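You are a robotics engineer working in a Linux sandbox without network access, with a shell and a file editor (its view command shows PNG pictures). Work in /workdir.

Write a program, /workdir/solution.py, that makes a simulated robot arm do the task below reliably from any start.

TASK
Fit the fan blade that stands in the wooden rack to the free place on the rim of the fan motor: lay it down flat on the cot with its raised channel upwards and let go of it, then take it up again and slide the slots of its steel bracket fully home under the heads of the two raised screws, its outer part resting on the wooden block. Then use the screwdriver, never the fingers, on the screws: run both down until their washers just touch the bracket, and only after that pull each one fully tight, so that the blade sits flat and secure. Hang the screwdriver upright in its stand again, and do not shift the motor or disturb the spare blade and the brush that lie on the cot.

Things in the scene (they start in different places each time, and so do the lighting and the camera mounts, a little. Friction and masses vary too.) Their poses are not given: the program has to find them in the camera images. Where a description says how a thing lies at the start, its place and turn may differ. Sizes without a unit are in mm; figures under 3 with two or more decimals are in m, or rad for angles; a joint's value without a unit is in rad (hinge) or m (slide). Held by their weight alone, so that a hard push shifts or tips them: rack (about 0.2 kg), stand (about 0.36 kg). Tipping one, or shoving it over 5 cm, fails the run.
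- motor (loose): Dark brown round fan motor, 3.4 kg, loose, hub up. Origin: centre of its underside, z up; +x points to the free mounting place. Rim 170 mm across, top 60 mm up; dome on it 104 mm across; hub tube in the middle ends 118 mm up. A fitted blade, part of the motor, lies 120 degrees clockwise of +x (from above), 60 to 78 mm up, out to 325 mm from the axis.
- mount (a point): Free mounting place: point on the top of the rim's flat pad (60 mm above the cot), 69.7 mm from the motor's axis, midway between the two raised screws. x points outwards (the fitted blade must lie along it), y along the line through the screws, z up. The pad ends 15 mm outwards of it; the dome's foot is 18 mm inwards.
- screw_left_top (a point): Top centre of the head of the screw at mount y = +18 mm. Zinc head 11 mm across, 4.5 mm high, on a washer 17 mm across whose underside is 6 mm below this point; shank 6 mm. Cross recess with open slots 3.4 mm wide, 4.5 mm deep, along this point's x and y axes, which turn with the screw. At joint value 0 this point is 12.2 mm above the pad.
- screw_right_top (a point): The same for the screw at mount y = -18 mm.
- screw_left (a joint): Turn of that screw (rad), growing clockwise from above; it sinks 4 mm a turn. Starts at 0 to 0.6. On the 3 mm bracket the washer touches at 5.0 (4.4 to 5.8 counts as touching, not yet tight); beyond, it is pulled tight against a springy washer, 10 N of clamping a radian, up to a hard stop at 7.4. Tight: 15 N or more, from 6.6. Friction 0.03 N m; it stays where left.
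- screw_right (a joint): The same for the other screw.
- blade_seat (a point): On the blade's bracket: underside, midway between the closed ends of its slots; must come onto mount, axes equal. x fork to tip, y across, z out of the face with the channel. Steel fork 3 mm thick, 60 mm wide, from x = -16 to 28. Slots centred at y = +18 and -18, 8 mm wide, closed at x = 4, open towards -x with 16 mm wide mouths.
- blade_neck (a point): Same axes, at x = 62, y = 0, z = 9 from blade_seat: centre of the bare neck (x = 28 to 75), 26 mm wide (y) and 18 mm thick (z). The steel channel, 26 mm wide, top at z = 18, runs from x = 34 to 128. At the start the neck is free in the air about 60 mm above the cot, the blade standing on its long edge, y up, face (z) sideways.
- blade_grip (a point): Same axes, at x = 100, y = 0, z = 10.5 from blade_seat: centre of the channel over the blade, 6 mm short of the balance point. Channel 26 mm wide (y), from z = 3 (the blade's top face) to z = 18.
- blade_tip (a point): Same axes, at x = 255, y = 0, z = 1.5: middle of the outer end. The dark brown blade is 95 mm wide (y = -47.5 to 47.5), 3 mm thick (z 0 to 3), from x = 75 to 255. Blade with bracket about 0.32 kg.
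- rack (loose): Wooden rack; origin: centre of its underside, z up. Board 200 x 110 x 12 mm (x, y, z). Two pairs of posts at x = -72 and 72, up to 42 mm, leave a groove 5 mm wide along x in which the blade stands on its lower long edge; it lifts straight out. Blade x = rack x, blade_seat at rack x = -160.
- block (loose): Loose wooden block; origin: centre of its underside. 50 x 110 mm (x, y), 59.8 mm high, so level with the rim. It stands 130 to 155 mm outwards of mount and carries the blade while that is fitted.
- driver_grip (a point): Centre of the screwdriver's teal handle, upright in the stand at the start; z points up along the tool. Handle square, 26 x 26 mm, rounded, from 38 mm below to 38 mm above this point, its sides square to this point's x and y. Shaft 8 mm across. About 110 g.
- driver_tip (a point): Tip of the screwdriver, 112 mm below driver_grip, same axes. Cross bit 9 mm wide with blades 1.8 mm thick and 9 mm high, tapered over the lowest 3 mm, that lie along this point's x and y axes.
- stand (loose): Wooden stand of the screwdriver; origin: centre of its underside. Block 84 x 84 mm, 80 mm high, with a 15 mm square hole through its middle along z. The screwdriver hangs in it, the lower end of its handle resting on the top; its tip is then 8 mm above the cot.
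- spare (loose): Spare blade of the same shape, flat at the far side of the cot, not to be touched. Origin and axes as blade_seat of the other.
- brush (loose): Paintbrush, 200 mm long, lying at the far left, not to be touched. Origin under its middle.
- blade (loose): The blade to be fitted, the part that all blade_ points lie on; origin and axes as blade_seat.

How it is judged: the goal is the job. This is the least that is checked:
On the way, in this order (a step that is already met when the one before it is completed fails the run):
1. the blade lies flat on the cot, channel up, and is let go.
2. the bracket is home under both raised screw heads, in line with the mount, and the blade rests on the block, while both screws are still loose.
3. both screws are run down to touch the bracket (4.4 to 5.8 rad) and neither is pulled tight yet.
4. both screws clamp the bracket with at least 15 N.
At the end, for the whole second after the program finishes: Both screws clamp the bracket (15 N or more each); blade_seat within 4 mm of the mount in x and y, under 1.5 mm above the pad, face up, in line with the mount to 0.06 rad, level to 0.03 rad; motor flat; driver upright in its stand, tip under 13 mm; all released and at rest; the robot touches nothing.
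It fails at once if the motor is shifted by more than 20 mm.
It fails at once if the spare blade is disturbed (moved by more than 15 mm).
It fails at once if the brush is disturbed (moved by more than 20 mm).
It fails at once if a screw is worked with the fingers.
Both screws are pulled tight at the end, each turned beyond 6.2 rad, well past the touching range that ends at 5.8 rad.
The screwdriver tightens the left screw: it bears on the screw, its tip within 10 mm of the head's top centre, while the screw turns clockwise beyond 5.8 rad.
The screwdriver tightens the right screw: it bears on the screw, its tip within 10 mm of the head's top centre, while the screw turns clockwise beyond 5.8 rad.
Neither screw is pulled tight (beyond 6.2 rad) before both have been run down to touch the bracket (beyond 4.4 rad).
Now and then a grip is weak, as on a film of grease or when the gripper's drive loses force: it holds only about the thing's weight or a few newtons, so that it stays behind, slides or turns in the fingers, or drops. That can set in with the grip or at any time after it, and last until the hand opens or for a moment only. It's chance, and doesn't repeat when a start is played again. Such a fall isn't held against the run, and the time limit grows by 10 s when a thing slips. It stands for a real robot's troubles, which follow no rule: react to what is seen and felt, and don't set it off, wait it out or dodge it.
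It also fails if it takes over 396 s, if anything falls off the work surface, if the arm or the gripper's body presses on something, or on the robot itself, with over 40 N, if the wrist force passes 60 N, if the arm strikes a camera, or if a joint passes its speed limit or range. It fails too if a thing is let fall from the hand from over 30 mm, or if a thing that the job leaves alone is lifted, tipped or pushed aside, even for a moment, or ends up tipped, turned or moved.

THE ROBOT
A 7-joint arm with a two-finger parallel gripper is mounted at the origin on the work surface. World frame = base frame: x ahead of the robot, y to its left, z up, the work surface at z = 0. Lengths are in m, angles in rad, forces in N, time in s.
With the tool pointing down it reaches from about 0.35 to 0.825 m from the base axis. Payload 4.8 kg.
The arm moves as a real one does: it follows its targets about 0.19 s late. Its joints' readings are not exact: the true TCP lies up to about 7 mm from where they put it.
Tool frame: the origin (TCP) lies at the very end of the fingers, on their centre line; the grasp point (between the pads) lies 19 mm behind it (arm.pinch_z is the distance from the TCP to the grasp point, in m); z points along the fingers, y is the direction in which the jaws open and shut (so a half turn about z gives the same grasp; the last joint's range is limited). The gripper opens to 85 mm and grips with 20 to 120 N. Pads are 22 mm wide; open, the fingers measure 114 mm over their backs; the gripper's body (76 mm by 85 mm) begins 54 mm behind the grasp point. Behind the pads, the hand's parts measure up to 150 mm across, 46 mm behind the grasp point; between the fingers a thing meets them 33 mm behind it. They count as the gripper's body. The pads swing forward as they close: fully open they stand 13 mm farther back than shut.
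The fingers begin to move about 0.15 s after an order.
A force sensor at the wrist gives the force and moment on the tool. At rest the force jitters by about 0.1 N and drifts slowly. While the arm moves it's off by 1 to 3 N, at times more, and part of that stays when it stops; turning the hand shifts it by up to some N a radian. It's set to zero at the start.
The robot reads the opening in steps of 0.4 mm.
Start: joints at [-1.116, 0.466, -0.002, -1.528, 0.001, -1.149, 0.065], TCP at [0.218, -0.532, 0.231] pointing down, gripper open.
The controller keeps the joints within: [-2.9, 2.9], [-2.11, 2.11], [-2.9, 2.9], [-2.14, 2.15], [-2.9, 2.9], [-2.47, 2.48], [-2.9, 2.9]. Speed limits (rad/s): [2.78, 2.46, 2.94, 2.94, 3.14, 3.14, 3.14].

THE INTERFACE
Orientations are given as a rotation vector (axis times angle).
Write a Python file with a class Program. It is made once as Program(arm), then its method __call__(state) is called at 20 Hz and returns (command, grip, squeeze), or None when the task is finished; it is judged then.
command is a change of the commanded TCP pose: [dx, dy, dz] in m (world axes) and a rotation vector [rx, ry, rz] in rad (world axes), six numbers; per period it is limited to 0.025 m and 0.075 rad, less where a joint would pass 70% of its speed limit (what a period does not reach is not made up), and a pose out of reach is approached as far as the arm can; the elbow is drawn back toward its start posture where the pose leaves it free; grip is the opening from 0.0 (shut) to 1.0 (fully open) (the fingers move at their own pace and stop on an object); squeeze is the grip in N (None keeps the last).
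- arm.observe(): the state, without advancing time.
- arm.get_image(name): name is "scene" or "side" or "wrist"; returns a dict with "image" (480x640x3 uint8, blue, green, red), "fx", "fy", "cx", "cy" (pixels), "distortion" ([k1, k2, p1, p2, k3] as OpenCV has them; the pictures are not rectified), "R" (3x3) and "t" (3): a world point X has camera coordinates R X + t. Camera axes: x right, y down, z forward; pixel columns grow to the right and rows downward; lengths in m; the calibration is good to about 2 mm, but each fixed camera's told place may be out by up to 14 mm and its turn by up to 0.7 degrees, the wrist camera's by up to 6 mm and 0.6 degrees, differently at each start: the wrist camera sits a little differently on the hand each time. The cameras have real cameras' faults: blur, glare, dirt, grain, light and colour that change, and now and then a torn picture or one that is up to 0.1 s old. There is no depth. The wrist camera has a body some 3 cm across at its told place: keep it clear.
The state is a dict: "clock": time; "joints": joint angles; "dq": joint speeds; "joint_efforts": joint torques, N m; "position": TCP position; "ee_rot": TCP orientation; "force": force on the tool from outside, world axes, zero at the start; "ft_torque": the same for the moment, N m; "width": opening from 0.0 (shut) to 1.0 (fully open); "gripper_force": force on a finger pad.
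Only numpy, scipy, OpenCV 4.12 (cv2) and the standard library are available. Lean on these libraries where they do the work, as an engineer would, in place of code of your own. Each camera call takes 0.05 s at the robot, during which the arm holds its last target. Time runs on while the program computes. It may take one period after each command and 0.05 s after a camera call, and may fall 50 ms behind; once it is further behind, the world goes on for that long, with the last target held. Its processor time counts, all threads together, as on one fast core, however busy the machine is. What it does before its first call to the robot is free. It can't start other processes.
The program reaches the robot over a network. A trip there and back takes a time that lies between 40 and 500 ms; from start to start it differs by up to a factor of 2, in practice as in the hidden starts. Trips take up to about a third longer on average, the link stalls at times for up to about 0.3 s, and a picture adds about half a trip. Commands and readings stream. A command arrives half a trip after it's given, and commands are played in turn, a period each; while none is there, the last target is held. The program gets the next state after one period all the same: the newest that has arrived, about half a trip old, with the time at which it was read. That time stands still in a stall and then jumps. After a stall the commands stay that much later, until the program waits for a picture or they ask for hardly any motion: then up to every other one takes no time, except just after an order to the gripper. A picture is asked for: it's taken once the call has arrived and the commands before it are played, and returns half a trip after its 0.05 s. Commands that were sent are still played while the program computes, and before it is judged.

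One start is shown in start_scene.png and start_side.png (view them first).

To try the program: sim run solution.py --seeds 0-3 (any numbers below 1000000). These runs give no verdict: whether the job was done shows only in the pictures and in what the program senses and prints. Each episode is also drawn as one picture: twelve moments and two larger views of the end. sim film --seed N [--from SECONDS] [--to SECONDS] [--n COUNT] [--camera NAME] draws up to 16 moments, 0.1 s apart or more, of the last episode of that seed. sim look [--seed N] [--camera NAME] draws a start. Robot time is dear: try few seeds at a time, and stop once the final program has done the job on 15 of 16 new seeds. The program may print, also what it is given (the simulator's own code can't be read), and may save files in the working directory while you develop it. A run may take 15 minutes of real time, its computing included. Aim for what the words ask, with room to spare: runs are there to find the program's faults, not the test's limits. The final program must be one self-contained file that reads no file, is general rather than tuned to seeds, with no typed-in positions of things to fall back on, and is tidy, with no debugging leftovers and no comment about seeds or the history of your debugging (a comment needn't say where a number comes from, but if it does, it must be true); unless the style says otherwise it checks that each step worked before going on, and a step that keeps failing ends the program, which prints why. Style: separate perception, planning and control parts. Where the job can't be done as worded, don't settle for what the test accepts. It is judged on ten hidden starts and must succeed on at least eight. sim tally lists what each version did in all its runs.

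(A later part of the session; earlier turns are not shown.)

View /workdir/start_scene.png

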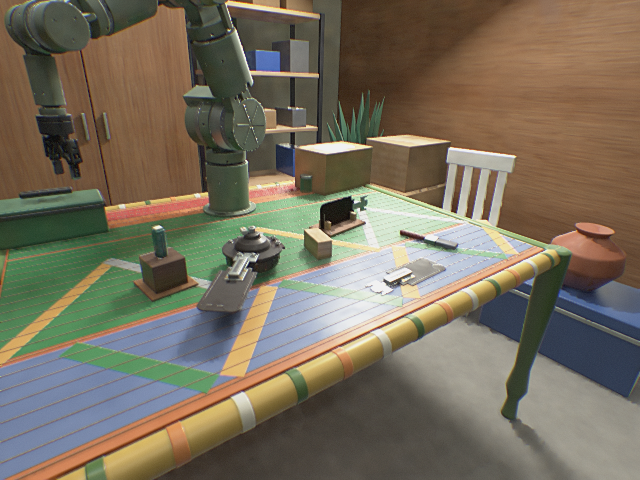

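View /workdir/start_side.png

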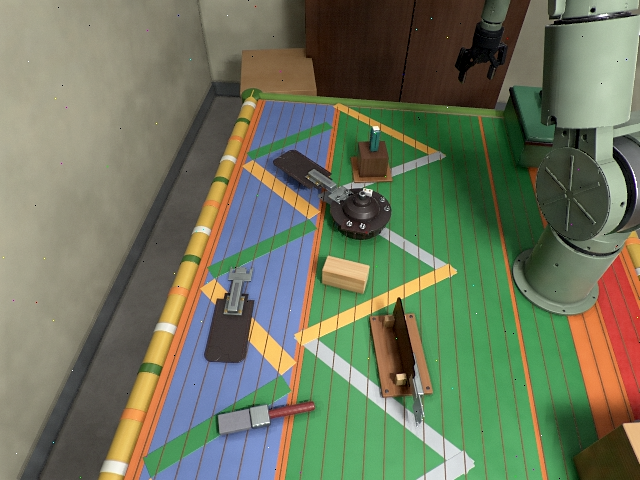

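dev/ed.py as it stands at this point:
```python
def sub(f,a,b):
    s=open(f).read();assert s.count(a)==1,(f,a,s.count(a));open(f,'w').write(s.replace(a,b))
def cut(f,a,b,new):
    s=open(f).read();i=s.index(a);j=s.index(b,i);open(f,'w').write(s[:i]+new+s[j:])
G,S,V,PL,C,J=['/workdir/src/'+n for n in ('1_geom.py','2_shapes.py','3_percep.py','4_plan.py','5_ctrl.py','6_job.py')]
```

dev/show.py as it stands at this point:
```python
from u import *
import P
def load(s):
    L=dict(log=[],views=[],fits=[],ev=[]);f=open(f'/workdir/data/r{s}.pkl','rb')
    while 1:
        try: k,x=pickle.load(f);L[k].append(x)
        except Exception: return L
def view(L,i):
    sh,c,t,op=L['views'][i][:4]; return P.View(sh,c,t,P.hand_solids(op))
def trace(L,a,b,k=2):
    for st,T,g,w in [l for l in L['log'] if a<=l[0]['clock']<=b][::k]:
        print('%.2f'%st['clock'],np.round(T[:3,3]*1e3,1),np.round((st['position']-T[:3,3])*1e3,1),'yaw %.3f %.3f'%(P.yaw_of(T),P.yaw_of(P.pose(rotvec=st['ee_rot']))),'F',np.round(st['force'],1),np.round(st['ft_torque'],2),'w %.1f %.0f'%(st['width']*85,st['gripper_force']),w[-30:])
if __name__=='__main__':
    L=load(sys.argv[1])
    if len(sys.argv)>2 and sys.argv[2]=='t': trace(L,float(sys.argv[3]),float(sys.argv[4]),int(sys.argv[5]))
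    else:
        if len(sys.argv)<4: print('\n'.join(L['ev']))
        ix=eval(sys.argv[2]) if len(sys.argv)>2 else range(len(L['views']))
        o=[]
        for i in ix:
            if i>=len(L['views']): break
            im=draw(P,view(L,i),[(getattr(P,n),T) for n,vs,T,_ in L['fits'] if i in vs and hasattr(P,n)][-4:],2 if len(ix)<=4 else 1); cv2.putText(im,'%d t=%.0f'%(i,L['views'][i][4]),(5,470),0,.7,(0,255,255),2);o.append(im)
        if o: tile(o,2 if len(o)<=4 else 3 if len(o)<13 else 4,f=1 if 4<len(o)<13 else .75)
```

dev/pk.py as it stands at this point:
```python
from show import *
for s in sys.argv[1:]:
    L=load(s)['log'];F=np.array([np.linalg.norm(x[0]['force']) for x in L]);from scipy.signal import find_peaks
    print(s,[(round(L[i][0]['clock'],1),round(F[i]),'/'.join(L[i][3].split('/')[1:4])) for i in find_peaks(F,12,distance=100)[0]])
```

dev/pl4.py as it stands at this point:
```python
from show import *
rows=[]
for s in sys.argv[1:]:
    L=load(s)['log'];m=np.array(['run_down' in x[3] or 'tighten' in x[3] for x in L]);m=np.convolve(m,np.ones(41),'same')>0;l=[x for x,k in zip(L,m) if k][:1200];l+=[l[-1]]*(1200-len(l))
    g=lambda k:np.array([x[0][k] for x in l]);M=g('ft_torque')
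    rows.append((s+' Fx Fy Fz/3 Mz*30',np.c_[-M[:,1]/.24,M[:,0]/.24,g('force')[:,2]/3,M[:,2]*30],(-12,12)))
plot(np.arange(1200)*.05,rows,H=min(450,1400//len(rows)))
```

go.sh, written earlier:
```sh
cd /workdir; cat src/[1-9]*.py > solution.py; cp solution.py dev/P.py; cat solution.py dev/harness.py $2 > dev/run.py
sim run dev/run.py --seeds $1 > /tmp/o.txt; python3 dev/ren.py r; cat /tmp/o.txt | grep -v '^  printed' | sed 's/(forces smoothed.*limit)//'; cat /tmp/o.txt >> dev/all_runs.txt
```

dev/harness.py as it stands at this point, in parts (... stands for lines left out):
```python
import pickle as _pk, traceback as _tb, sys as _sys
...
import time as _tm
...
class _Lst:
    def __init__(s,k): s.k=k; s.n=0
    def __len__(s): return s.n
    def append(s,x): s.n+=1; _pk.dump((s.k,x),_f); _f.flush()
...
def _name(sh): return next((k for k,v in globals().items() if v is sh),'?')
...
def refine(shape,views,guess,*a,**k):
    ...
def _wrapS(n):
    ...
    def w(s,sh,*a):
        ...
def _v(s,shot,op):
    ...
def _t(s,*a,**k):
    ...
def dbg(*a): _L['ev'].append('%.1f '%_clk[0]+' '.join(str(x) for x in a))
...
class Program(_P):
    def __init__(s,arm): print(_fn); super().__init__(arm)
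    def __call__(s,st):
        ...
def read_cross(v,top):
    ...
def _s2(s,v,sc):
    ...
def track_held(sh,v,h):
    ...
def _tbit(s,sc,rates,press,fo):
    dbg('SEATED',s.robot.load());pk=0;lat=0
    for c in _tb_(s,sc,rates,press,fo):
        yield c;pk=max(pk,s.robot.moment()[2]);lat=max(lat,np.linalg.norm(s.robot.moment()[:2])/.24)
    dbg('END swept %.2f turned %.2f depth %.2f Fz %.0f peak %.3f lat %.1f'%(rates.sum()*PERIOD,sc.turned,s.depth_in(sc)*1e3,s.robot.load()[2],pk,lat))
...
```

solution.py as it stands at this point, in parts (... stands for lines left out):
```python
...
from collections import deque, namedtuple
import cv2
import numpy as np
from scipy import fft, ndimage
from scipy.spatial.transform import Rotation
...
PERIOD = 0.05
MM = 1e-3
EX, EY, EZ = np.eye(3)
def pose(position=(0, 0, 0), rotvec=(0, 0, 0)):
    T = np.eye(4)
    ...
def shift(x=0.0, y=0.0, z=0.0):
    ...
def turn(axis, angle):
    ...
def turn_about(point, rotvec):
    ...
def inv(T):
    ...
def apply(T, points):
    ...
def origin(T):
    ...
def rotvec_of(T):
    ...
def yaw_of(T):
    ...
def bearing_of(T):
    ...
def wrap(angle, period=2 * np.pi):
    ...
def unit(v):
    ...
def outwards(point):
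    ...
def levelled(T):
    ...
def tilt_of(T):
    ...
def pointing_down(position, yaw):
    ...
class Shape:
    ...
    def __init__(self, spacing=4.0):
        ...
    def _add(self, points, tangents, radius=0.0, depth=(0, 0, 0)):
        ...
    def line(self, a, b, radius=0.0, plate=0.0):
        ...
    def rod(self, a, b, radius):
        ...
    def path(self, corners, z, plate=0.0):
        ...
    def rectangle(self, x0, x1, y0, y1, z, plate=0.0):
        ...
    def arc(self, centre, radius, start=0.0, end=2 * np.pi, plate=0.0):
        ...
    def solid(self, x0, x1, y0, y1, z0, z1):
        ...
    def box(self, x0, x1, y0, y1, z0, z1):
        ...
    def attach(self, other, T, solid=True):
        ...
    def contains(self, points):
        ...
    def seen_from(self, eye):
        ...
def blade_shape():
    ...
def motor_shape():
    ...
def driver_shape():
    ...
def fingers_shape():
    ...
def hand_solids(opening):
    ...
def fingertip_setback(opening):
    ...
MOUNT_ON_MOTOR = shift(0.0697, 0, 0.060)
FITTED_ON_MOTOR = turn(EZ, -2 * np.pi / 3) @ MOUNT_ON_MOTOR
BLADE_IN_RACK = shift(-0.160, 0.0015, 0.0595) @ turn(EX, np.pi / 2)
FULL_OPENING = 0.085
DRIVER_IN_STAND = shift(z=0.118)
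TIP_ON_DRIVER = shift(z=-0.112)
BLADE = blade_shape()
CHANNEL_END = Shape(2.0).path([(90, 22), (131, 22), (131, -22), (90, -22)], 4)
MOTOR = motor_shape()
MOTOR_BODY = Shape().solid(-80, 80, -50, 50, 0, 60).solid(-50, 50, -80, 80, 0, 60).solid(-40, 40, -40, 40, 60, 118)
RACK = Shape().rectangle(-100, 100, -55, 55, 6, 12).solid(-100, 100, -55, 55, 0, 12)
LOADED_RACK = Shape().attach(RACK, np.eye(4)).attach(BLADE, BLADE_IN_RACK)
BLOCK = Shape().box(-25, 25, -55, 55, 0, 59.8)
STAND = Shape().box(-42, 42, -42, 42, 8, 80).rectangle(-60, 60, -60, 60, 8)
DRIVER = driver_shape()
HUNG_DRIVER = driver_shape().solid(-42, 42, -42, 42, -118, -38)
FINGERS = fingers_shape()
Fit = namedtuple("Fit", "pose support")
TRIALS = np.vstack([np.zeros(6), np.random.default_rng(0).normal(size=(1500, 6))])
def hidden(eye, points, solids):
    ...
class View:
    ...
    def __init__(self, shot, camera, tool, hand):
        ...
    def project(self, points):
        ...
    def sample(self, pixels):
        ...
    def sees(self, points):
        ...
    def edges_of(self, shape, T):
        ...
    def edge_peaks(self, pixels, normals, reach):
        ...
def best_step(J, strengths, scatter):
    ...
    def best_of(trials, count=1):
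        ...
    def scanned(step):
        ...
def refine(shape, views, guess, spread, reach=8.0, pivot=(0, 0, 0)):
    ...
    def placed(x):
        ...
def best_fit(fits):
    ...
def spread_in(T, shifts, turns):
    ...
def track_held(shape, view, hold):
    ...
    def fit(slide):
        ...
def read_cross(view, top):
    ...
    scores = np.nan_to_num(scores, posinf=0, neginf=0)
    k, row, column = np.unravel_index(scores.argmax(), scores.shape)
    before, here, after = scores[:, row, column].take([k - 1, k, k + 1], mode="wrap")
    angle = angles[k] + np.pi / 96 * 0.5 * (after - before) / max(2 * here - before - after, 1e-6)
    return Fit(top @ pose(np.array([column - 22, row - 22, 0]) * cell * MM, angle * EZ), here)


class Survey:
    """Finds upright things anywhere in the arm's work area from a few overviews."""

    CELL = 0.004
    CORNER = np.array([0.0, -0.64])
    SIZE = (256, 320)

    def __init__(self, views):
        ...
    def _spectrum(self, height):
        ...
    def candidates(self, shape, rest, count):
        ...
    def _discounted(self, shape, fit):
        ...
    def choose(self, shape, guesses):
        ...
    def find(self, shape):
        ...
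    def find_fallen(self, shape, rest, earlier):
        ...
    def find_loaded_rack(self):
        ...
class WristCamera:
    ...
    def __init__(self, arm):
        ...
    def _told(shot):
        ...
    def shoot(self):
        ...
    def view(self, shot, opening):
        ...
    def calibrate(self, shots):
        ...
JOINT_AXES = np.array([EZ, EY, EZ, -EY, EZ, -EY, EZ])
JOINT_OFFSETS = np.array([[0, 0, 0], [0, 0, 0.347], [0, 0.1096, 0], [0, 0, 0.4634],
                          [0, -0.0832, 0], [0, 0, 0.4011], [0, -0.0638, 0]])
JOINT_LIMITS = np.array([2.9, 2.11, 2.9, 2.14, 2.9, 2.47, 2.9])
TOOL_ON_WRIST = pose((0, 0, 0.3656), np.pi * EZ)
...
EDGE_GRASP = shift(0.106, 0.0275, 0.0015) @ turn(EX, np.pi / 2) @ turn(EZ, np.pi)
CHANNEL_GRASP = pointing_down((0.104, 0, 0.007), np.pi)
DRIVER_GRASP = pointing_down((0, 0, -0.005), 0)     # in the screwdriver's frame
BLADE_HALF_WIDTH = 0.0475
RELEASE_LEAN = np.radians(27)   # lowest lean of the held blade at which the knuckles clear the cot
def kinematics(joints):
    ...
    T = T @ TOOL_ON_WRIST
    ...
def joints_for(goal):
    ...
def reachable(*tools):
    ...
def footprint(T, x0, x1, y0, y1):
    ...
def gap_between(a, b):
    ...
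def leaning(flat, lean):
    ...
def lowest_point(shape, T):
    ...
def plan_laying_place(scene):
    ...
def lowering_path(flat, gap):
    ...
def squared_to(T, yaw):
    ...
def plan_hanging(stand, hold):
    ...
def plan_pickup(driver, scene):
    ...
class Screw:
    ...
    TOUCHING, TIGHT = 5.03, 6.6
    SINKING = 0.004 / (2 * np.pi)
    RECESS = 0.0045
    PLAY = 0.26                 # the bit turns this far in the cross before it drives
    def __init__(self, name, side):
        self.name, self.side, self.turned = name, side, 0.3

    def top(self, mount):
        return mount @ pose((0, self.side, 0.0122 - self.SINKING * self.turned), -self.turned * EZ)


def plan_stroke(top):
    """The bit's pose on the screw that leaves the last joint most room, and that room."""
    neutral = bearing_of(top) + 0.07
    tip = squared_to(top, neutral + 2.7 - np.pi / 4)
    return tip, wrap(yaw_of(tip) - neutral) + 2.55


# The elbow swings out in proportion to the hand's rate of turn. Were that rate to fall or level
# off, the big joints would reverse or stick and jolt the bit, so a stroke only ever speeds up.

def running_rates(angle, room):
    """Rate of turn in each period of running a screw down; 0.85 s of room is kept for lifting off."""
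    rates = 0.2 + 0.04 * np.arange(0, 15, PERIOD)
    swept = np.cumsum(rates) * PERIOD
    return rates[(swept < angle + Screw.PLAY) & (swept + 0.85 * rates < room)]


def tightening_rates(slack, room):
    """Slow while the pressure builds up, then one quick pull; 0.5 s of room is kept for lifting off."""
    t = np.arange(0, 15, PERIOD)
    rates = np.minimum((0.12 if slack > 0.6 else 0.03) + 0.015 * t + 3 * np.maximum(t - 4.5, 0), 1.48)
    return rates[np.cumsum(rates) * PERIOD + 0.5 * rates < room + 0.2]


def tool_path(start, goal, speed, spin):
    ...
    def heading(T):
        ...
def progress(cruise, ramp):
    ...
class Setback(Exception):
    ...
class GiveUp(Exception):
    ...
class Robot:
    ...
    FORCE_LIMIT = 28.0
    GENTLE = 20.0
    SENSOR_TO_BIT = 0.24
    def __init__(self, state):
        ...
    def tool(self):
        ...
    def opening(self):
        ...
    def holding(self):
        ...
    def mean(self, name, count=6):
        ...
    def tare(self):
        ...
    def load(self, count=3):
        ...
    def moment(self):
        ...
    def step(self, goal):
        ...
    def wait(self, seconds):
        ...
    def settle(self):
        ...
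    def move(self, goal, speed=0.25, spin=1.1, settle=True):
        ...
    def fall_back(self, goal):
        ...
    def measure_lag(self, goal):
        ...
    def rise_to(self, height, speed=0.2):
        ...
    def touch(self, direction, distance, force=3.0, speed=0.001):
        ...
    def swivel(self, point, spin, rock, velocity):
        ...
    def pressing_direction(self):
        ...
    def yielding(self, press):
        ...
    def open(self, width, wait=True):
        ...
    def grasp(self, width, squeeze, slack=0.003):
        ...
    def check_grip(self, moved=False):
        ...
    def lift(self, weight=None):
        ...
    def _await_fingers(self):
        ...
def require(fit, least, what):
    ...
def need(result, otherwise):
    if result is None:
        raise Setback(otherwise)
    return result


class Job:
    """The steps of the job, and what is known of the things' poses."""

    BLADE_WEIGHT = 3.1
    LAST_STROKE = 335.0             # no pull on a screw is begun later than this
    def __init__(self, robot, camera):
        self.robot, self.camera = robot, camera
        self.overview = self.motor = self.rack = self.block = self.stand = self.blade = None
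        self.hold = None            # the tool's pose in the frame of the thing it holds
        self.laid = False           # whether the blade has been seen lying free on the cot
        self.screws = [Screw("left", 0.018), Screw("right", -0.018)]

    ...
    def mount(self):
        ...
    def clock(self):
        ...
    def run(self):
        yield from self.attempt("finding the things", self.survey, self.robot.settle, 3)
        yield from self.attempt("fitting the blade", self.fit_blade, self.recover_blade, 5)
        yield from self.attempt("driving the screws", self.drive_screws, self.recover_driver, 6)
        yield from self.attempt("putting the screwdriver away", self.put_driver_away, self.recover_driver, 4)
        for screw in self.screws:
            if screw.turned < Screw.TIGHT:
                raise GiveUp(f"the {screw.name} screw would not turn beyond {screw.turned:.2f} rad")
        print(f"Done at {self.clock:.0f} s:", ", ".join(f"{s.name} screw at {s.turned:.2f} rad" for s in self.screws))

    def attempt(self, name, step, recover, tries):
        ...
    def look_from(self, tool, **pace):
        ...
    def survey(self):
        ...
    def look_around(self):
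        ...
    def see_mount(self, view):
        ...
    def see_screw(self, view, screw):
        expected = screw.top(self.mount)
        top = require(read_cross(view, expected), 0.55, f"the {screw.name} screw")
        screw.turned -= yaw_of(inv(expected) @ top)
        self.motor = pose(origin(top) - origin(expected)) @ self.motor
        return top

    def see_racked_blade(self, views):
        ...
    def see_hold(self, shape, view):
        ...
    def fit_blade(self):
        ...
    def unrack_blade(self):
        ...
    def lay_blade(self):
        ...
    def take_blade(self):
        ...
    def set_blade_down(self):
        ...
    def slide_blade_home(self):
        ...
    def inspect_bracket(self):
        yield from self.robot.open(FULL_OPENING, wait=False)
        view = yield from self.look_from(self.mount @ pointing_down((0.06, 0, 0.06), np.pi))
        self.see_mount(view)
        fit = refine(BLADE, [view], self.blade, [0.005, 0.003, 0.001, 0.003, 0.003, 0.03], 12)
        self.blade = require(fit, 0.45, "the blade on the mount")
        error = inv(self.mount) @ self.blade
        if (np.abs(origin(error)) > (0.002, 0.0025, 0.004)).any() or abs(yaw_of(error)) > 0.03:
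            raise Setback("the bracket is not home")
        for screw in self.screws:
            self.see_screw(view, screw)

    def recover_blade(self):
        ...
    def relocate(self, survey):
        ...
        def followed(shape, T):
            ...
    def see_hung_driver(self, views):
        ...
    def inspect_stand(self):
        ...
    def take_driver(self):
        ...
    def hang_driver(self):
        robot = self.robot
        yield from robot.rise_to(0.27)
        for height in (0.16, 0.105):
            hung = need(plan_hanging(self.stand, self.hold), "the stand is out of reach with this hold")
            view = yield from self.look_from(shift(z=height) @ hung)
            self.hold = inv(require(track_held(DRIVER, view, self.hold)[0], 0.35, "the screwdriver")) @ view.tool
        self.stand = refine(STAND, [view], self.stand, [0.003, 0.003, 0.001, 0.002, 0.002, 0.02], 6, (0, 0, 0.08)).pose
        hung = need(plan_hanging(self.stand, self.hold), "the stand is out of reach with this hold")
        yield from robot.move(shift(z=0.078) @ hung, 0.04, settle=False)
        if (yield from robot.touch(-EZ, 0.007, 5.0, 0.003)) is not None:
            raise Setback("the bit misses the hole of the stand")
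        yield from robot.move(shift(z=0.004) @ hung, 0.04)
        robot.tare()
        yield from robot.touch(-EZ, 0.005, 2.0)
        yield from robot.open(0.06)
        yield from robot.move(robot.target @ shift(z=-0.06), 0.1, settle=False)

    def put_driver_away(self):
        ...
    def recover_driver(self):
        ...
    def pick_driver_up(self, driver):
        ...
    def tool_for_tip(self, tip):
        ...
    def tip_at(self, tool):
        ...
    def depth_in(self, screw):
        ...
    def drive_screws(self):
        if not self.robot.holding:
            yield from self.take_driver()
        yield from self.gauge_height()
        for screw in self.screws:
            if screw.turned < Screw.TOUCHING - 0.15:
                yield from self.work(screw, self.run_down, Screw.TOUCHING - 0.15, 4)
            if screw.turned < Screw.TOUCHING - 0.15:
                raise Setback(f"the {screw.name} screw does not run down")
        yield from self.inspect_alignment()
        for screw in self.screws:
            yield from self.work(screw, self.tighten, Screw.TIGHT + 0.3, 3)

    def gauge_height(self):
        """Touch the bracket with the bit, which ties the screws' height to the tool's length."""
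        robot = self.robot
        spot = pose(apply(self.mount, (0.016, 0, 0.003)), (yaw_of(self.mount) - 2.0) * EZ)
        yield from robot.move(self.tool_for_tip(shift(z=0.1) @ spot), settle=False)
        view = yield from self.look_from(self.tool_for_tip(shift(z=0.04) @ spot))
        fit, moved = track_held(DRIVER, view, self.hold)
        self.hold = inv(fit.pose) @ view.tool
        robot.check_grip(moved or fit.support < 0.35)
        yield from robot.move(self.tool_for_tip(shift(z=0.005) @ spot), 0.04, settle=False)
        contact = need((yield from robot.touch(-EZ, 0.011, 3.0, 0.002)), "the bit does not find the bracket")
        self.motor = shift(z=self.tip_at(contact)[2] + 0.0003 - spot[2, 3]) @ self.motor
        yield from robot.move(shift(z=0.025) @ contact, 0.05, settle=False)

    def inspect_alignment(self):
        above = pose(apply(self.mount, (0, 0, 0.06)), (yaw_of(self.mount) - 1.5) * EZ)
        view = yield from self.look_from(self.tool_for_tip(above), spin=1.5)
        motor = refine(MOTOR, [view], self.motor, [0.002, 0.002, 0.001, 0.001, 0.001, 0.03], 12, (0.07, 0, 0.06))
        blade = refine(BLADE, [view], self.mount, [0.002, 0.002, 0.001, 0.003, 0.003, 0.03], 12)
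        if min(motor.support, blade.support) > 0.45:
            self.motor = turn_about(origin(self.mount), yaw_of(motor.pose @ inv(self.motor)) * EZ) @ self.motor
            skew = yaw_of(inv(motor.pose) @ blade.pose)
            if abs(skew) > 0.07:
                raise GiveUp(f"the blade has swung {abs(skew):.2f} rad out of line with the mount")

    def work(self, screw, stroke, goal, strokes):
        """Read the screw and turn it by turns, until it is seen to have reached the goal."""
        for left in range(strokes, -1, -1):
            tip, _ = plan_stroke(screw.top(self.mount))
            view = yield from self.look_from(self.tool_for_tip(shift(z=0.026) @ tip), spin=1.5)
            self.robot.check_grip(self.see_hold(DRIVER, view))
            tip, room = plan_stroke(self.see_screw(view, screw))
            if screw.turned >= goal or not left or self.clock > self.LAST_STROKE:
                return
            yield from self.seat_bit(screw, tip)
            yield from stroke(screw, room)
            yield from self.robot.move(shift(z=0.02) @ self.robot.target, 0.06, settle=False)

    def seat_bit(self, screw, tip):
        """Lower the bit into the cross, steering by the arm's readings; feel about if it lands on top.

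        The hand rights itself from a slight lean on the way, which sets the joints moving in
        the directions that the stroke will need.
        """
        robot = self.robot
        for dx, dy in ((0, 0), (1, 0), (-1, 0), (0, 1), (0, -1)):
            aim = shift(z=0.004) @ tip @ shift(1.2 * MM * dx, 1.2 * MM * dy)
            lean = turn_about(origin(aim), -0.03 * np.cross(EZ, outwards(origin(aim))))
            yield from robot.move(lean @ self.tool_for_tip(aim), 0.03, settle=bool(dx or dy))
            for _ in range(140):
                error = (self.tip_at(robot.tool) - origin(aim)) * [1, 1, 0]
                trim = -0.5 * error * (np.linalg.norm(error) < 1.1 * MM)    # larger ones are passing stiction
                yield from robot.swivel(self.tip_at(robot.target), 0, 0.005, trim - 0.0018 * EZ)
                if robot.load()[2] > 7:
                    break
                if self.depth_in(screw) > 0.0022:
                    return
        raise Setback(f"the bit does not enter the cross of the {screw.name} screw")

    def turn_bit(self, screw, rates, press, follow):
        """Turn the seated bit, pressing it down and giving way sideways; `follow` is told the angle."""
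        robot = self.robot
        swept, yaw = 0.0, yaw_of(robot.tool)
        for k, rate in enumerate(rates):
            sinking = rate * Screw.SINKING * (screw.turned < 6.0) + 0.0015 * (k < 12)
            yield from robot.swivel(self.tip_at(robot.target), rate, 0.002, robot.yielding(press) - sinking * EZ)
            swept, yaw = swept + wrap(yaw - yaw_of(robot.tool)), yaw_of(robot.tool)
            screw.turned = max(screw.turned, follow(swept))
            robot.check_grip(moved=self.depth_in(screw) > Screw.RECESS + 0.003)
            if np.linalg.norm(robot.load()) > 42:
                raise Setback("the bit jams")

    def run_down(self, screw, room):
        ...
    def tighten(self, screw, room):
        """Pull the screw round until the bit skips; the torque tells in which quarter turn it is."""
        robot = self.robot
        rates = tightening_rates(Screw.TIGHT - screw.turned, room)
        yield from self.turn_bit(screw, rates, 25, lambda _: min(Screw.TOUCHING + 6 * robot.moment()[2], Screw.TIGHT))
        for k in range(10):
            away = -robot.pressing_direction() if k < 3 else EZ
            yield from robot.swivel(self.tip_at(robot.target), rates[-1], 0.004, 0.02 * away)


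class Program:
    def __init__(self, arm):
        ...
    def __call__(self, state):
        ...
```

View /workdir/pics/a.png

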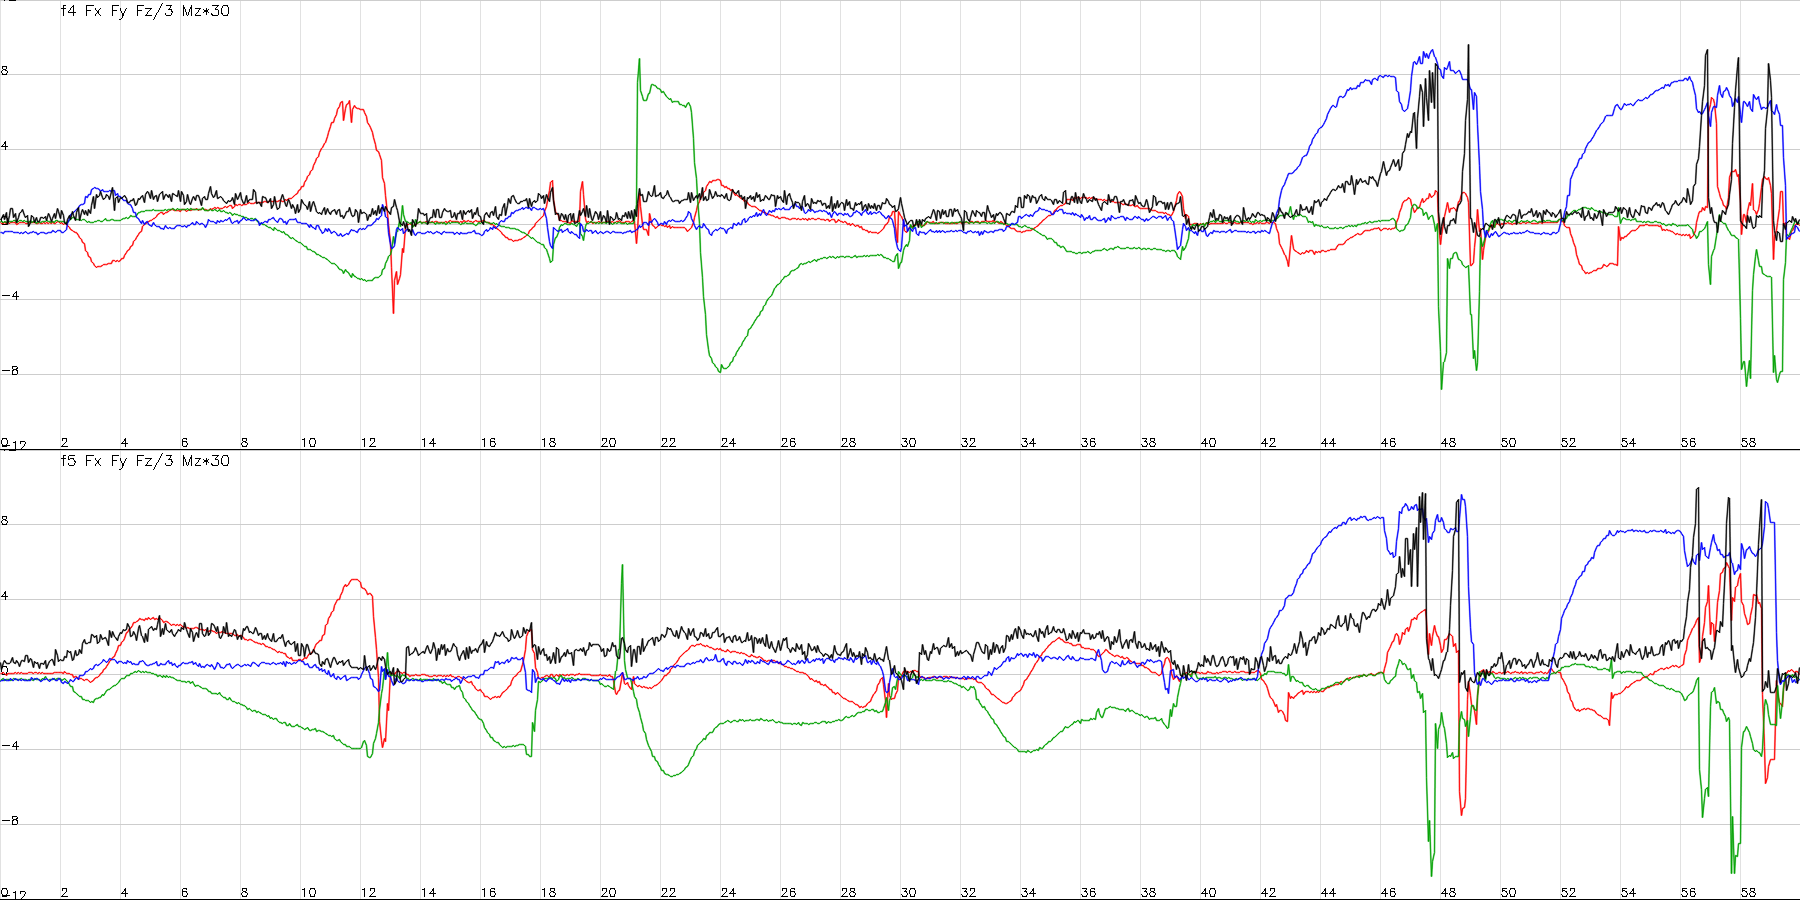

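```bash
cd /workdir && python3 - <<'E'
import sys;sys.path.insert(0,'dev')
from ed import *
sub(V,"class Survey:",'''def sighting_error(sightings):
    """The camera's sideways error in the tool frame, from (tool pose, place) sightings of one still point."""
    turns = np.array([tool[:2, :2] for tool, _ in sightings])
    places = np.array([place[:2] for _, place in sightings])
    A, b = (turns - turns.mean(0)).reshape(-1, 2), (places - places.mean(0)).ravel()
    return np.r_[np.linalg.solve(A.T @ A + 0.1 * np.eye(2), A.T @ b), 0]


class Survey:''')
sub(J,'''        self.screws = [''','''        self.sightings = []         # where the mount has appeared to be, from which tool pose
        self.screws = [''')
sub(J,'''origin(expected)) @ self.motor
''','''origin(expected)) @ self.motor
        self.sightings.append((view.tool, origin(self.mount)))
''')
cut(J,"        spot = pose(apply(self.mount, (0.016","        yield from robot.move(self.tool_for_tip(shift(z=0.1)",'''        spot = pose(apply(self.mount, (0.016, 0, 0)), (yaw_of(self.mount) - 2.0) * EZ)
        spot[2, 3] = self.blade[2, 3] + 0.003
''')
cut(J,"        yield from robot.move(self.tool_for_tip(shift(z=0.005) @ spot)","    def inspect_alignment",'''        yield from robot.move(self.tool_for_tip(shift(z=0.005) @ spot), 0.04, settle=False)
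        contact = need((yield from robot.touch(-EZ, 0.012, 3.0, 0.002)), "the bit does not find the bracket")
        yield from robot.move(shift(z=0.025) @ contact, 0.05, settle=False)
        self.motor = shift(z=self.tip_at(contact)[2] - 0.0027 - self.mount[2, 3]) @ self.motor
        self.sightings.clear()
        self.see_screw(view, self.screws[1])

''')
sub(J,'''        for screw in self.screws:
            yield from self.work(screw, self.tighten, Screw.TIGHT + 0.3, 3)
''','''        for screw in 3 * self.screws:
            yield from self.work(screw, self.tighten, Screw.TIGHT + 0.07, 1)
''')
sub(J,'''            if screw.turned < Screw.TOUCHING - 0.15:
                yield from self.work(screw, self.run_down, Screw.TOUCHING - 0.15, 4)
            if screw.turned < Screw.TOUCHING - 0.15:
''','''            if not (yield from self.work(screw, self.run_down, Screw.TOUCHING - 0.2, 4)):
''')
cut(J,"    def work(","    def seat_bit",'''    def work(self, screw, stroke, goal, strokes):
        """Turn the screw, reading it before and after each stroke; returns whether it has reached the goal."""
        if screw.turned < goal and self.clock < self.LAST_STROKE:
            top = yield from self.read_screw(screw)
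            while strokes and screw.turned < goal:
                tip, room = plan_stroke(top)
                yield from self.seat_bit(screw, tip)
                yield from stroke(screw, room)
                yield from self.robot.move(shift(z=0.02) @ self.robot.target, 0.06, settle=False)
                top, strokes = (yield from self.read_screw(screw)), strokes - 1
        return screw.turned >= goal

    def read_screw(self, screw):
        """Look at the screw with the hand turned as for the next stroke, so that the camera's errors cancel."""
        tip, _ = plan_stroke(screw.top(self.mount))
        view = yield from self.look_from(self.tool_for_tip(shift(z=0.026) @ tip), spin=1.5)
        self.robot.check_grip(self.see_hold(DRIVER, view))
        return self.see_screw(view, screw)

''')
sub(J,'''        return self.see_screw(view, screw)

''','''        top = self.see_screw(view, screw)
        tip = squared_to(top, yaw_of(tip))
        return tip if abs(wrap(yaw_of(tip) - yaw_of(view.tool))) < 0.15 else plan_stroke(top)

''')
sub(J,"        tip, _ = plan_stroke(screw.top","        tip = plan_stroke(screw.top")
sub(J,'''"""Look at the screw with the hand turned as for the next stroke, so that the camera's errors cancel."""''','''"""The bit's pose for the next stroke, seen with the hand already so turned: the camera's errors cancel."""''')
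sub(J,"            top = yield from self.read_screw","            tip = yield from self.read_screw")
sub(J,"                tip, room = plan_stroke(top)\n","")
sub(J,"stroke(screw, room)\n","stroke(screw, room_to_turn(tip))\n")
sub(J,"top, strokes = (","tip, strokes = (")
cut(PL,"def plan_stroke","# The elbow swings",'''def plan_stroke(top):
    """The bit's pose on the screw that leaves the last joint most room to turn clockwise."""
    return squared_to(top, bearing_of(top) + 2.5 - np.pi / 4)


def room_to_turn(tip):
    return wrap(yaw_of(tip) - bearing_of(tip)) + 2.48


''')
sub(PL,'''    return rates[(swept < angle + Screw.PLAY)''','''    share = angle / np.ceil(angle / 2.9)
    return rates[(swept < share + Screw.PLAY)''')
sub(PL,"Rate of turn in each period of running a screw down; 0.85 s of room is kept for lifting off.","Rate of turn in each period of the next stroke towards an angle; room is kept for lifting off.")
sub(PL,"pull; 0.5 s of room is kept","pull; room is kept")
sub(J,'''The hand rights itself from a slight lean on the way, which sets the joints moving in
        the directions that the stroke will need.''','''The hand comes out of a slight lean and twist on the way, which sets the joints moving
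        in the directions that the stroke will need.''')
sub(J,"turn_about(origin(aim), -0.03 * np.cross","turn_about(origin(aim), 0.2 * EZ - 0.03 * np.cross")
sub(J,"self.tip_at(robot.target), 0, 0.005,","self.tip_at(robot.target), 0.045, 0.005,")
sub(J,'''        for k, rate in enumerate(rates):
            sinking''','''        axis = origin(inv(self.hold) @ TIP_ON_DRIVER) - sighting_error(self.sightings)
        for k, rate in enumerate(rates):
            sinking''')
sub(J,"robot.swivel(self.tip_at(robot.target), rate, 0.002,","robot.swivel(apply(robot.target, axis), rate, 0.002,")
sub(J,"rates, 25, lambda","rates, 31, lambda")
sub(J,"robot.load()) > 42","robot.load()) > 50")
sub(J,'''shift(z=0.078) @ hung, 0.04, settle=False)
        if (yield from robot.touch(-EZ, 0.007, 5.0, 0.003))''','''shift(z=0.080) @ hung, 0.04, settle=False)
        if (yield from robot.touch(-EZ, 0.009, 5.0, 0.002))''')
sub(J,'''shift(z=0.004) @ hung, 0.04)
        robot.tare()
        yield from robot.touch(-EZ, 0.005, 2.0)''','''shift(z=0.007) @ hung, 0.04)
        robot.tare()
        yield from robot.touch(-EZ, 0.008, 2.0, 0.0013)''')
sub(J,"335.0             # no pull on a screw is begun later than this","345.0         # work on a screw is not begun after this time")
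sub('/workdir/dev/harness.py',"dbg('SEATED',s.robot.load())","dbg('SEATED',s.robot.load(),'e',sighting_error(s.sightings)*1e3)")
E
bash dev/go.sh 6-7; cd dev; for s in 6 7; do python3 show.py $s 'range(0)' | grep -E 'SCREW|SEAT|END|touch|align|choose|MOVED'| cut -c1-170; done; python3 pk.py 6 7; python3 pl4.py 6 7
```

View /workdir/pics/a.png

```text
seed 6: ran (277.72 s, 6.29 s of it while the program computed)
  peaks : {'wrist_N': 38.23, 'joint_speed': 0.47}
    /workdir/data/tmp_312105953002.pkl
    Done at 275 s: left screw at 6.83 rad, right screw at 6.68 rad
    lag 0.86
seed 7: ran (271.22 s, 5.84 s of it while the program computed)
  peaks : {'wrist_N': 38.56, 'joint_speed': 0.46}
    /workdir/data/tmp_312380742413.pkl
    Done at 269 s: left screw at 6.88 rad, right screw at 6.71 rad
    lag 0.65
seed 6 drawn, picture: /workdir/pics/film_46_6.png
seed 7 drawn, picture: /workdir/pics/film_46_7.png
2 run
12.9 choose MOTOR 0.71 [ 578.03 -155.29   -2.18] yaw 1.189 tilt 0.00
12.9 choose BLOCK 0.63 [659.14  55.54  -0.99] yaw -1.956 tilt 0.00
12.9 choose STAND 0.72 [ 420.27 -396.71   -2.39] yaw -1.605 tilt 0.00
12.9 choose LOADED_RACK 0.59 [442.62 194.79  -0.74] yaw -1.454 tilt 0.00
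40.3 touch (array([296.13, 390.94,  35.07]), np.float64(7.3))
70.5 touch (array([650.42,  28.99,  67.67]), np.float64(0.7))
76.0 touch None
79.7 touch (array([640.34,   3.92,  68.17]), np.float64(6.0))
83.1    SCREW left 0.09
83.1    SCREW right 0.26
112.1 touch (array([607.96, -76.99, 168.06]), np.float64(7.8))
113.1    SCREW right 0.25
116.0    SCREW left 0.09
123.0 SEATED [0.13 0.01 0.29] e [ 0.18 -0.4   0.  ]
130.7 END swept 2.74 turned 2.29 depth 4.86 Fz 3 peak 0.088 lat 2.6
136.4    SCREW left 2.55
143.3 SEATED [ 0.05  0.13 -0.07] e [ 0.19 -0.38  0.  ]
151.1 END swept 2.77 turned 4.72 depth 4.89 Fz 3 peak 0.076 lat 2.0
155.8    SCREW left 5.05
158.4    SCREW right 0.27
165.3 SEATED [0.24 0.1  0.06] e [ 0.2  -0.37  0.  ]
172.9 END swept 2.64 turned 2.38 depth 4.90 Fz 3 peak 0.093 lat 2.8
178.5    SCREW right 2.63
185.7 SEATED [ 0.06  0.07 -0.21] e [ 0.22 -0.35  0.  ]
193.4 END swept 2.69 turned 4.74 depth 4.97 Fz 3 peak 0.074 lat 2.7
198.1    SCREW right 5.05
201.4 inspect_alignment fit MOTOR v[20] sup 0.59 d [ 0.17 -0.84 -0.33] [-0.05 -0.07 -1.41] at [ 577.81 -156.07   -2.63]
201.4 inspect_alignment fit BLADE v[20] sup 0.68 d [-0.13  1.14  0.56] [-0.62 -1.44 -4.73] at [601.72 -90.93  58.3 ]
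204.4    SCREW left 5.04
211.4 SEATED [ 0.19  0.18 -0.21] e [ 0.22 -0.34  0.  ]
217.6 END swept 2.90 turned 6.60 depth 5.76 Fz 35 peak 0.273 lat 2.0
222.8    SCREW left 6.83
225.3    SCREW right 5.04
232.1 SEATED [-0.21  0.01  0.26] e [ 0.21 -0.36  0.  ]
238.3 END swept 2.90 turned 6.60 depth 5.85 Fz 35 peak 0.274 lat 2.5
243.6    SCREW right 6.68
258.7 touch None
267.4 touch (array([ 420.58, -398.44,  113.47]), np.float64(5.6))
11.9 choose MOTOR 0.71 [532.58 -47.41  -1.16] yaw 1.315 tilt 0.00
11.9 choose BLOCK 0.63 [578.41 156.27  -0.86] yaw -1.762 tilt 0.00
11.9 choose STAND 0.71 [ 522.4  -395.04   -0.33] yaw -1.103 tilt 0.00
11.9 choose LOADED_RACK 0.61 [395.73 274.49  -1.7 ] yaw -1.557 tilt 0.00
37.5 touch (array([265.36, 428.14,  35.19]), np.float64(7.2))
66.9 touch (array([582.75, 146.02,  66.9 ]), np.float64(1.8))
72.1 touch None
75.6 touch (array([575.99, 120.21,  67.4 ]), np.float64(5.7))
78.8    SCREW left 0.38
78.8    SCREW right 0.31
107.0 touch (array([554.96,  35.02, 168.51]), np.float64(6.9))
108.1    SCREW right 0.31
111.9    SCREW left 0.38
118.6 SEATED [-0.33 -0.16  0.12] e [-0.49  0.51  0.  ]
126.0 END swept 2.59 turned 2.49 depth 4.77 Fz 2 peak 0.042 lat 4.1
130.6    SCREW left 2.69
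137.1 SEATED [-0.02 -0.55  0.13] e [-0.48  0.57  0.  ]
144.7 END swept 2.64 turned 4.77 depth 4.76 Fz 2 peak 0.040 lat 3.5
150.4    SCREW left 5.03
153.7    SCREW right 0.32
160.3 SEATED [-0.38 -0.33  0.26] e [-0.56  0.54  0.  ]
167.8 END swept 2.62 turned 2.46 depth 4.84 Fz 2 peak 0.037 lat 3.7
173.5    SCREW right 2.65
180.4 SEATED [-0.15 -0.2   0.19] e [-0.56  0.55  0.  ]
188.0 END swept 2.67 turned 4.80 depth 4.89 Fz 2 peak 0.038 lat 3.5
192.6    SCREW right 5.03
195.7 inspect_alignment fit MOTOR v[20] sup 0.63 d [-0.76  0.66 -0.15] [ 0.   -0.16 -4.59] at [532.47 -48.29  -2.4 ]
195.7 inspect_alignment fit BLADE v[20] sup 0.70 d [-0.07  1.12  0.04] [-0.52 -0.04  0.2 ] at [549.75  20.03  57.71]
198.8    SCREW left 5.02
205.4 SEATED [-0.05 -0.17 -0.27] e [-0.56  0.54  0.  ]
211.6 END swept 2.90 turned 6.26 depth 6.15 Fz 35 peak 0.205 lat 3.1
217.0    SCREW left 6.88
219.5    SCREW right 5.02
226.2 SEATED [ 0.2  -0.    0.32] e [-0.54  0.54  0.  ]
232.4 END swept 2.90 turned 6.13 depth 6.17 Fz 34 peak 0.184 lat 3.5
237.9    SCREW right 6.71
252.6 touch None
261.9 touch (array([ 523.24, -395.79,  113.71]), np.float64(6.4))
6 [(56.0, 21, 'fit_blade/take_blade/lift'), (217.7, 35, 'drive_screws/work/tighten'), (238.8, 37, 'drive_screws/work/move'), (267.5, 18, 'put_driver_away/hang_driver/open')]
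7 [(52.0, 17, 'fit_blade/take_blade/lift'), (211.8, 35, 'drive_screws/work/tighten'), (233.0, 40, 'drive_screws/work/move'), (261.9, 16, 'put_driver_away/hang_driver/open')]
```

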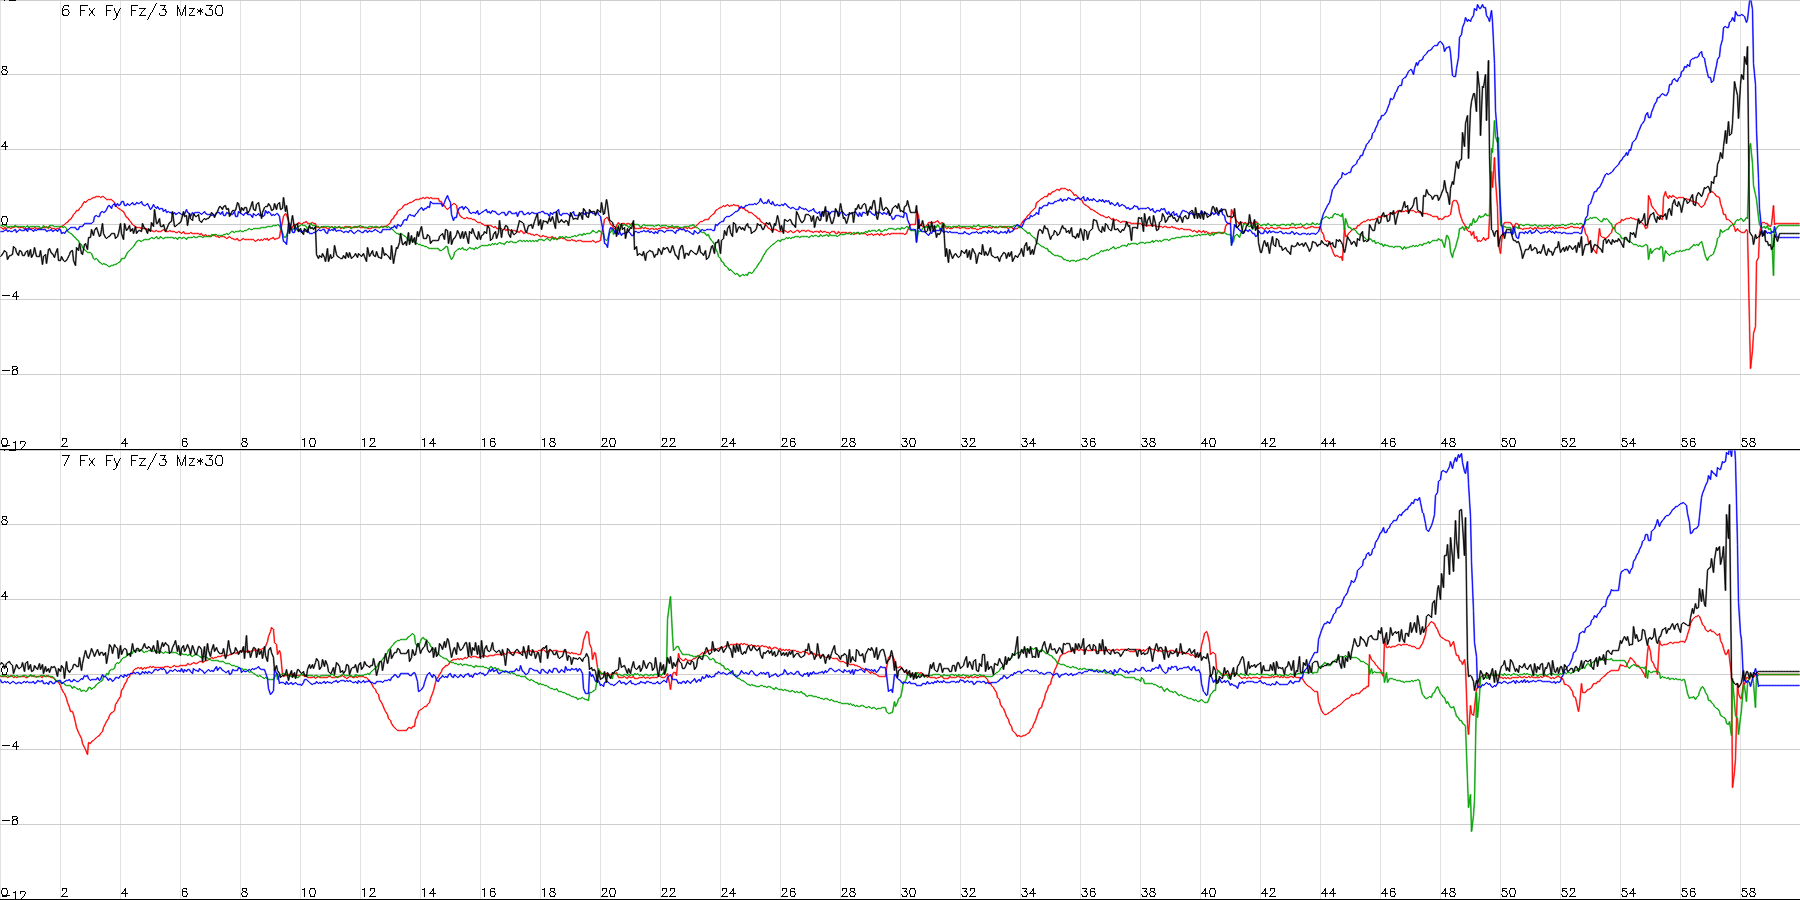

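```bash
cd /workdir/dev; cp ../data/r6.pkl ../data/rg6.pkl; cp ../data/r7.pkl ../data/rg7.pkl; cat > st.py <<'E'
from show import *
from scipy.signal import find_peaks
np.set_printoptions(precision=2)
for s in sys.argv[1:]:
    L=load(s)['log'];w=np.array([x[0]['dq'][6] for x in L]);F=np.array([x[0]['force'][2] for x in L]);e=np.array([x[0]['dq'][2] for x in L])
    for i in find_peaks(-w,prominence=.025,wlen=25)[0]:
        if ('swivel' in L[i-10][3] or 'turn_about' in L[i-10][3]) and w[i-8]>.1: print(s,round(L[i][0]['clock'],1),'w',w[i-6:i+7:2],'e',e[i-6:i+7:2],'F',F[i-6:i+9].round())
E
python3 st.py d0 c0 e1 e2 f4 f5 g6 g7
```

```text
d0 156.0 w [0.23 0.23 0.23 0.14 0.18 0.21 0.22] e [-0.03 -0.03 -0.03 -0.02 -0.02 -0.02 -0.02] F [ 8.  9. 10. 10. 11. 11. 11. 12. 11. 11. 12. 12. 12. 12. 13.]
d0 205.3 w [0.24 0.24 0.24 0.13 0.17 0.21 0.23] e [-0.01 -0.01 -0.01 -0.   -0.   -0.01 -0.01] F [29. 29. 27. 27. 27. 27. 27. 27. 27. 27. 27. 26. 26. 26. 26.]
d0 215.1 w [0.25 0.25 0.25 0.22 0.25 0.26 0.26] e [-0. -0. -0. -0. -0.  0.  0.] F [19. 20. 20. 20. 22. 21. 22. 20. 20. 22. 21. 21. 20. 20. 21.]
d0 236.1 w [0.25 0.25 0.25 0.23 0.24 0.24 0.24] e [-0.01 -0.01 -0.01 -0.01 -0.01 -0.01 -0.01] F [20. 20. 21. 21. 22. 22. 22. 23. 23. 23. 23. 23. 23. 23. 24.]
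c0 156.0 w [0.24 0.24 0.24 0.16 0.2  0.22 0.23] e [-0.03 -0.02 -0.02 -0.02 -0.02 -0.02 -0.02] F [1. 1. 1. 1. 2. 2. 2. 2. 2. 2. 2. 3. 3. 2. 3.]
c0 170.0 w [0.25 0.25 0.21 0.13 0.18 0.22 0.24] e [-0. -0. -0. -0. -0. -0. -0.] F [ 1. -0.  0.  0. -0. -0. -1. -1. -1. -1. -1. -1. -1. -1. -1.]
c0 221.2 w [0.24 0.25 0.24 0.19 0.21 0.25 0.24] e [-0. -0. -0. -0. -0. -0. -0.] F [13. 13. 13. 13. 13. 14. 13. 14. 14. 13. 12. 13. 14. 14. 14.]
c0 222.1 w [0.24 0.25 0.25 0.16 0.19 0.22 0.23] e [-0. -0. -0. -0. -0. -0. -0.] F [14. 14. 14. 14. 14. 15. 14. 15. 15. 15. 15. 15. 15. 15. 15.]
e1 119.6 w [0.49 0.49 0.5  0.25 0.31 0.45 0.47] e [-0.03 -0.03 -0.03 -0.02 -0.01 -0.02 -0.03] F [3. 3. 3. 3. 2. 2. 3. 3. 3. 3. 2. 2. 1. 1. 2.]
e1 158.8 w [0.25 0.25 0.18 0.09 0.15 0.22 0.25] e [-0.04 -0.04 -0.03 -0.01 -0.01 -0.03 -0.04] F [ 0.  0.  0.  1.  0.  1.  1.  1.  1. -1. -2. -2. -2. -2. -2.]
e1 200.9 w [0.15 0.15 0.11 0.08 0.14 0.15 0.15] e [-0.02 -0.02 -0.02 -0.01 -0.02 -0.02 -0.02] F [11. 13. 13. 14. 14. 14. 15. 14. 14. 14. 15. 15. 15. 15. 15.]
e1 209.2 w [0.31 0.31 0.34 0.3  0.33 0.32 0.3 ] e [-0.01 -0.01 -0.01 -0.01 -0.01 -0.01 -0.01] F [31. 31. 32. 25. 23. 23. 23. 24. 24. 27. 26. 26. 27. 26. 25.]
e1 209.5 w [0.3  0.33 0.32 0.3  0.3  0.31 0.32] e [-0.01 -0.01 -0.01 -0.01 -0.01 -0.01 -0.  ] F [23. 24. 24. 27. 26. 26. 27. 26. 25. 26. 26. 19. 12.  6. -0.]
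e1 223.5 w [0.15 0.16 0.16 0.12 0.13 0.15 0.17] e [-0.04 -0.03 -0.03 -0.03 -0.02 -0.03 -0.03] F [1. 1. 1. 2. 2. 2. 3. 5. 4. 5. 5. 5. 6. 6. 7.]
e1 228.8 w [1.26 1.28 1.29 1.27 1.27 1.3  1.28] e [-0.21 -0.21 -0.2  -0.19 -0.18 -0.18 -0.18] F [24. 25. 25. 26. 25. 25. 24. 23. 26. 27. 29. 26. 29. 28. 30.]
e1 251.0 w [1.08 1.2  1.26 1.28 1.29 1.32 1.31] e [-0.23 -0.25 -0.26 -0.26 -0.25 -0.24 -0.23] F [19. 19. 21. 20. 23. 20. 22. 23. 23. 24. 24. 24. 27. 27. 27.]
e1 274.9 w [0.12 0.12 0.11 0.1  0.15 0.12 0.11] e [-0.   -0.   -0.   -0.   -0.   -0.01 -0.  ] F [36. 36. 35. 33. 26. 26. 28. 28. 30. 32. 29. 29. 29. 31. 31.]
e1 275.0 w [0.15 0.1  0.14 0.09 0.12 0.12 0.13] e [-0.   -0.   -0.   -0.01 -0.   -0.   -0.  ] F [33. 26. 26. 28. 28. 30. 32. 29. 29. 29. 31. 31. 32. 31. 22.]
e2 218.6 w [0.23 0.23 0.22 0.12 0.16 0.2  0.23] e [-0.01 -0.01 -0.01 -0.01 -0.01 -0.01 -0.01] F [15. 20. 20. 12. 16. 20. 21. 18. 18. 17. 17. 17. 18. 18. 19.]
e2 297.9 w [0.13 0.13 0.12 0.08 0.1  0.14 0.14] e [-0. -0. -0. -0. -0. -0. -0.] F [35. 36. 35. 35. 36. 36. 36. 36. 36. 35. 34. 35. 35. 35. 35.]
f4 246.1 w [1.38 1.42 1.39 1.39 1.41 1.41 1.42] e [-0.15 -0.15 -0.15 -0.13 -0.12 -0.11 -0.12] F [23. 23. 22. 22. 18. 21. 20. 16.  9.  5.  2. -1. -2. -1. -2.]
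f4 267.2 w [1.38 1.39 1.39 1.37 1.38 1.4  1.4 ] e [-0.15 -0.15 -0.14 -0.14 -0.13 -0.12 -0.11] F [19. 19. 19. 20. 18. 18. 18. 19. 18. 18. 16. 16. 11.  6. -2.]
f4 267.3 w [1.39 1.39 1.37 1.38 1.4  1.4  1.42] e [-0.15 -0.14 -0.14 -0.13 -0.12 -0.11 -0.11] F [19. 20. 18. 18. 18. 19. 18. 18. 16. 16. 11.  6. -2. -2. -2.]
f5 299.0 w [1.38 1.38 1.43 1.39 1.4  1.4  1.41] e [-0.15 -0.15 -0.14 -0.14 -0.13 -0.12 -0.11] F [13. 14. 14. 14. 14. 18. 19. 18. 20. 16. 11.  3. -2. -2. -2.]
g6 174.0 w [0.48 0.49 0.4  0.19 0.33 0.38 0.48] e [-0.02 -0.02 -0.02 -0.01 -0.01 -0.01 -0.02] F [-1. -3.  1. -1. -1. -1. -1. -1. -2. -2. -1. -1. -1. -1. -1.]
g6 218.2 w [1.36 1.4  1.36 1.36 1.38 1.38 1.39] e [-0.2  -0.19 -0.19 -0.18 -0.16 -0.16 -0.17] F [35. 35. 34. 33. 33. 34. 33. 26. 18. 14.  9.  3.  0. -2. -1.]
g7 168.4 w [0.47 0.47 0.47 0.4  0.45 0.47 0.49] e [-0.02 -0.02 -0.02 -0.02 -0.02 -0.02 -0.02] F [ 1.  1.  1. -0. -3. -3. -2. -3.  0.  0. -1. -1. -1. -1. -1.]
g7 233.0 w [1.35 1.34 1.35 1.35 1.38 1.37 1.38] e [-0.21 -0.2  -0.2  -0.19 -0.18 -0.16 -0.16] F [34. 34. 36. 35. 37. 35. 39. 40. 34. 21. 12.  7.  6. -1. -1.]
```

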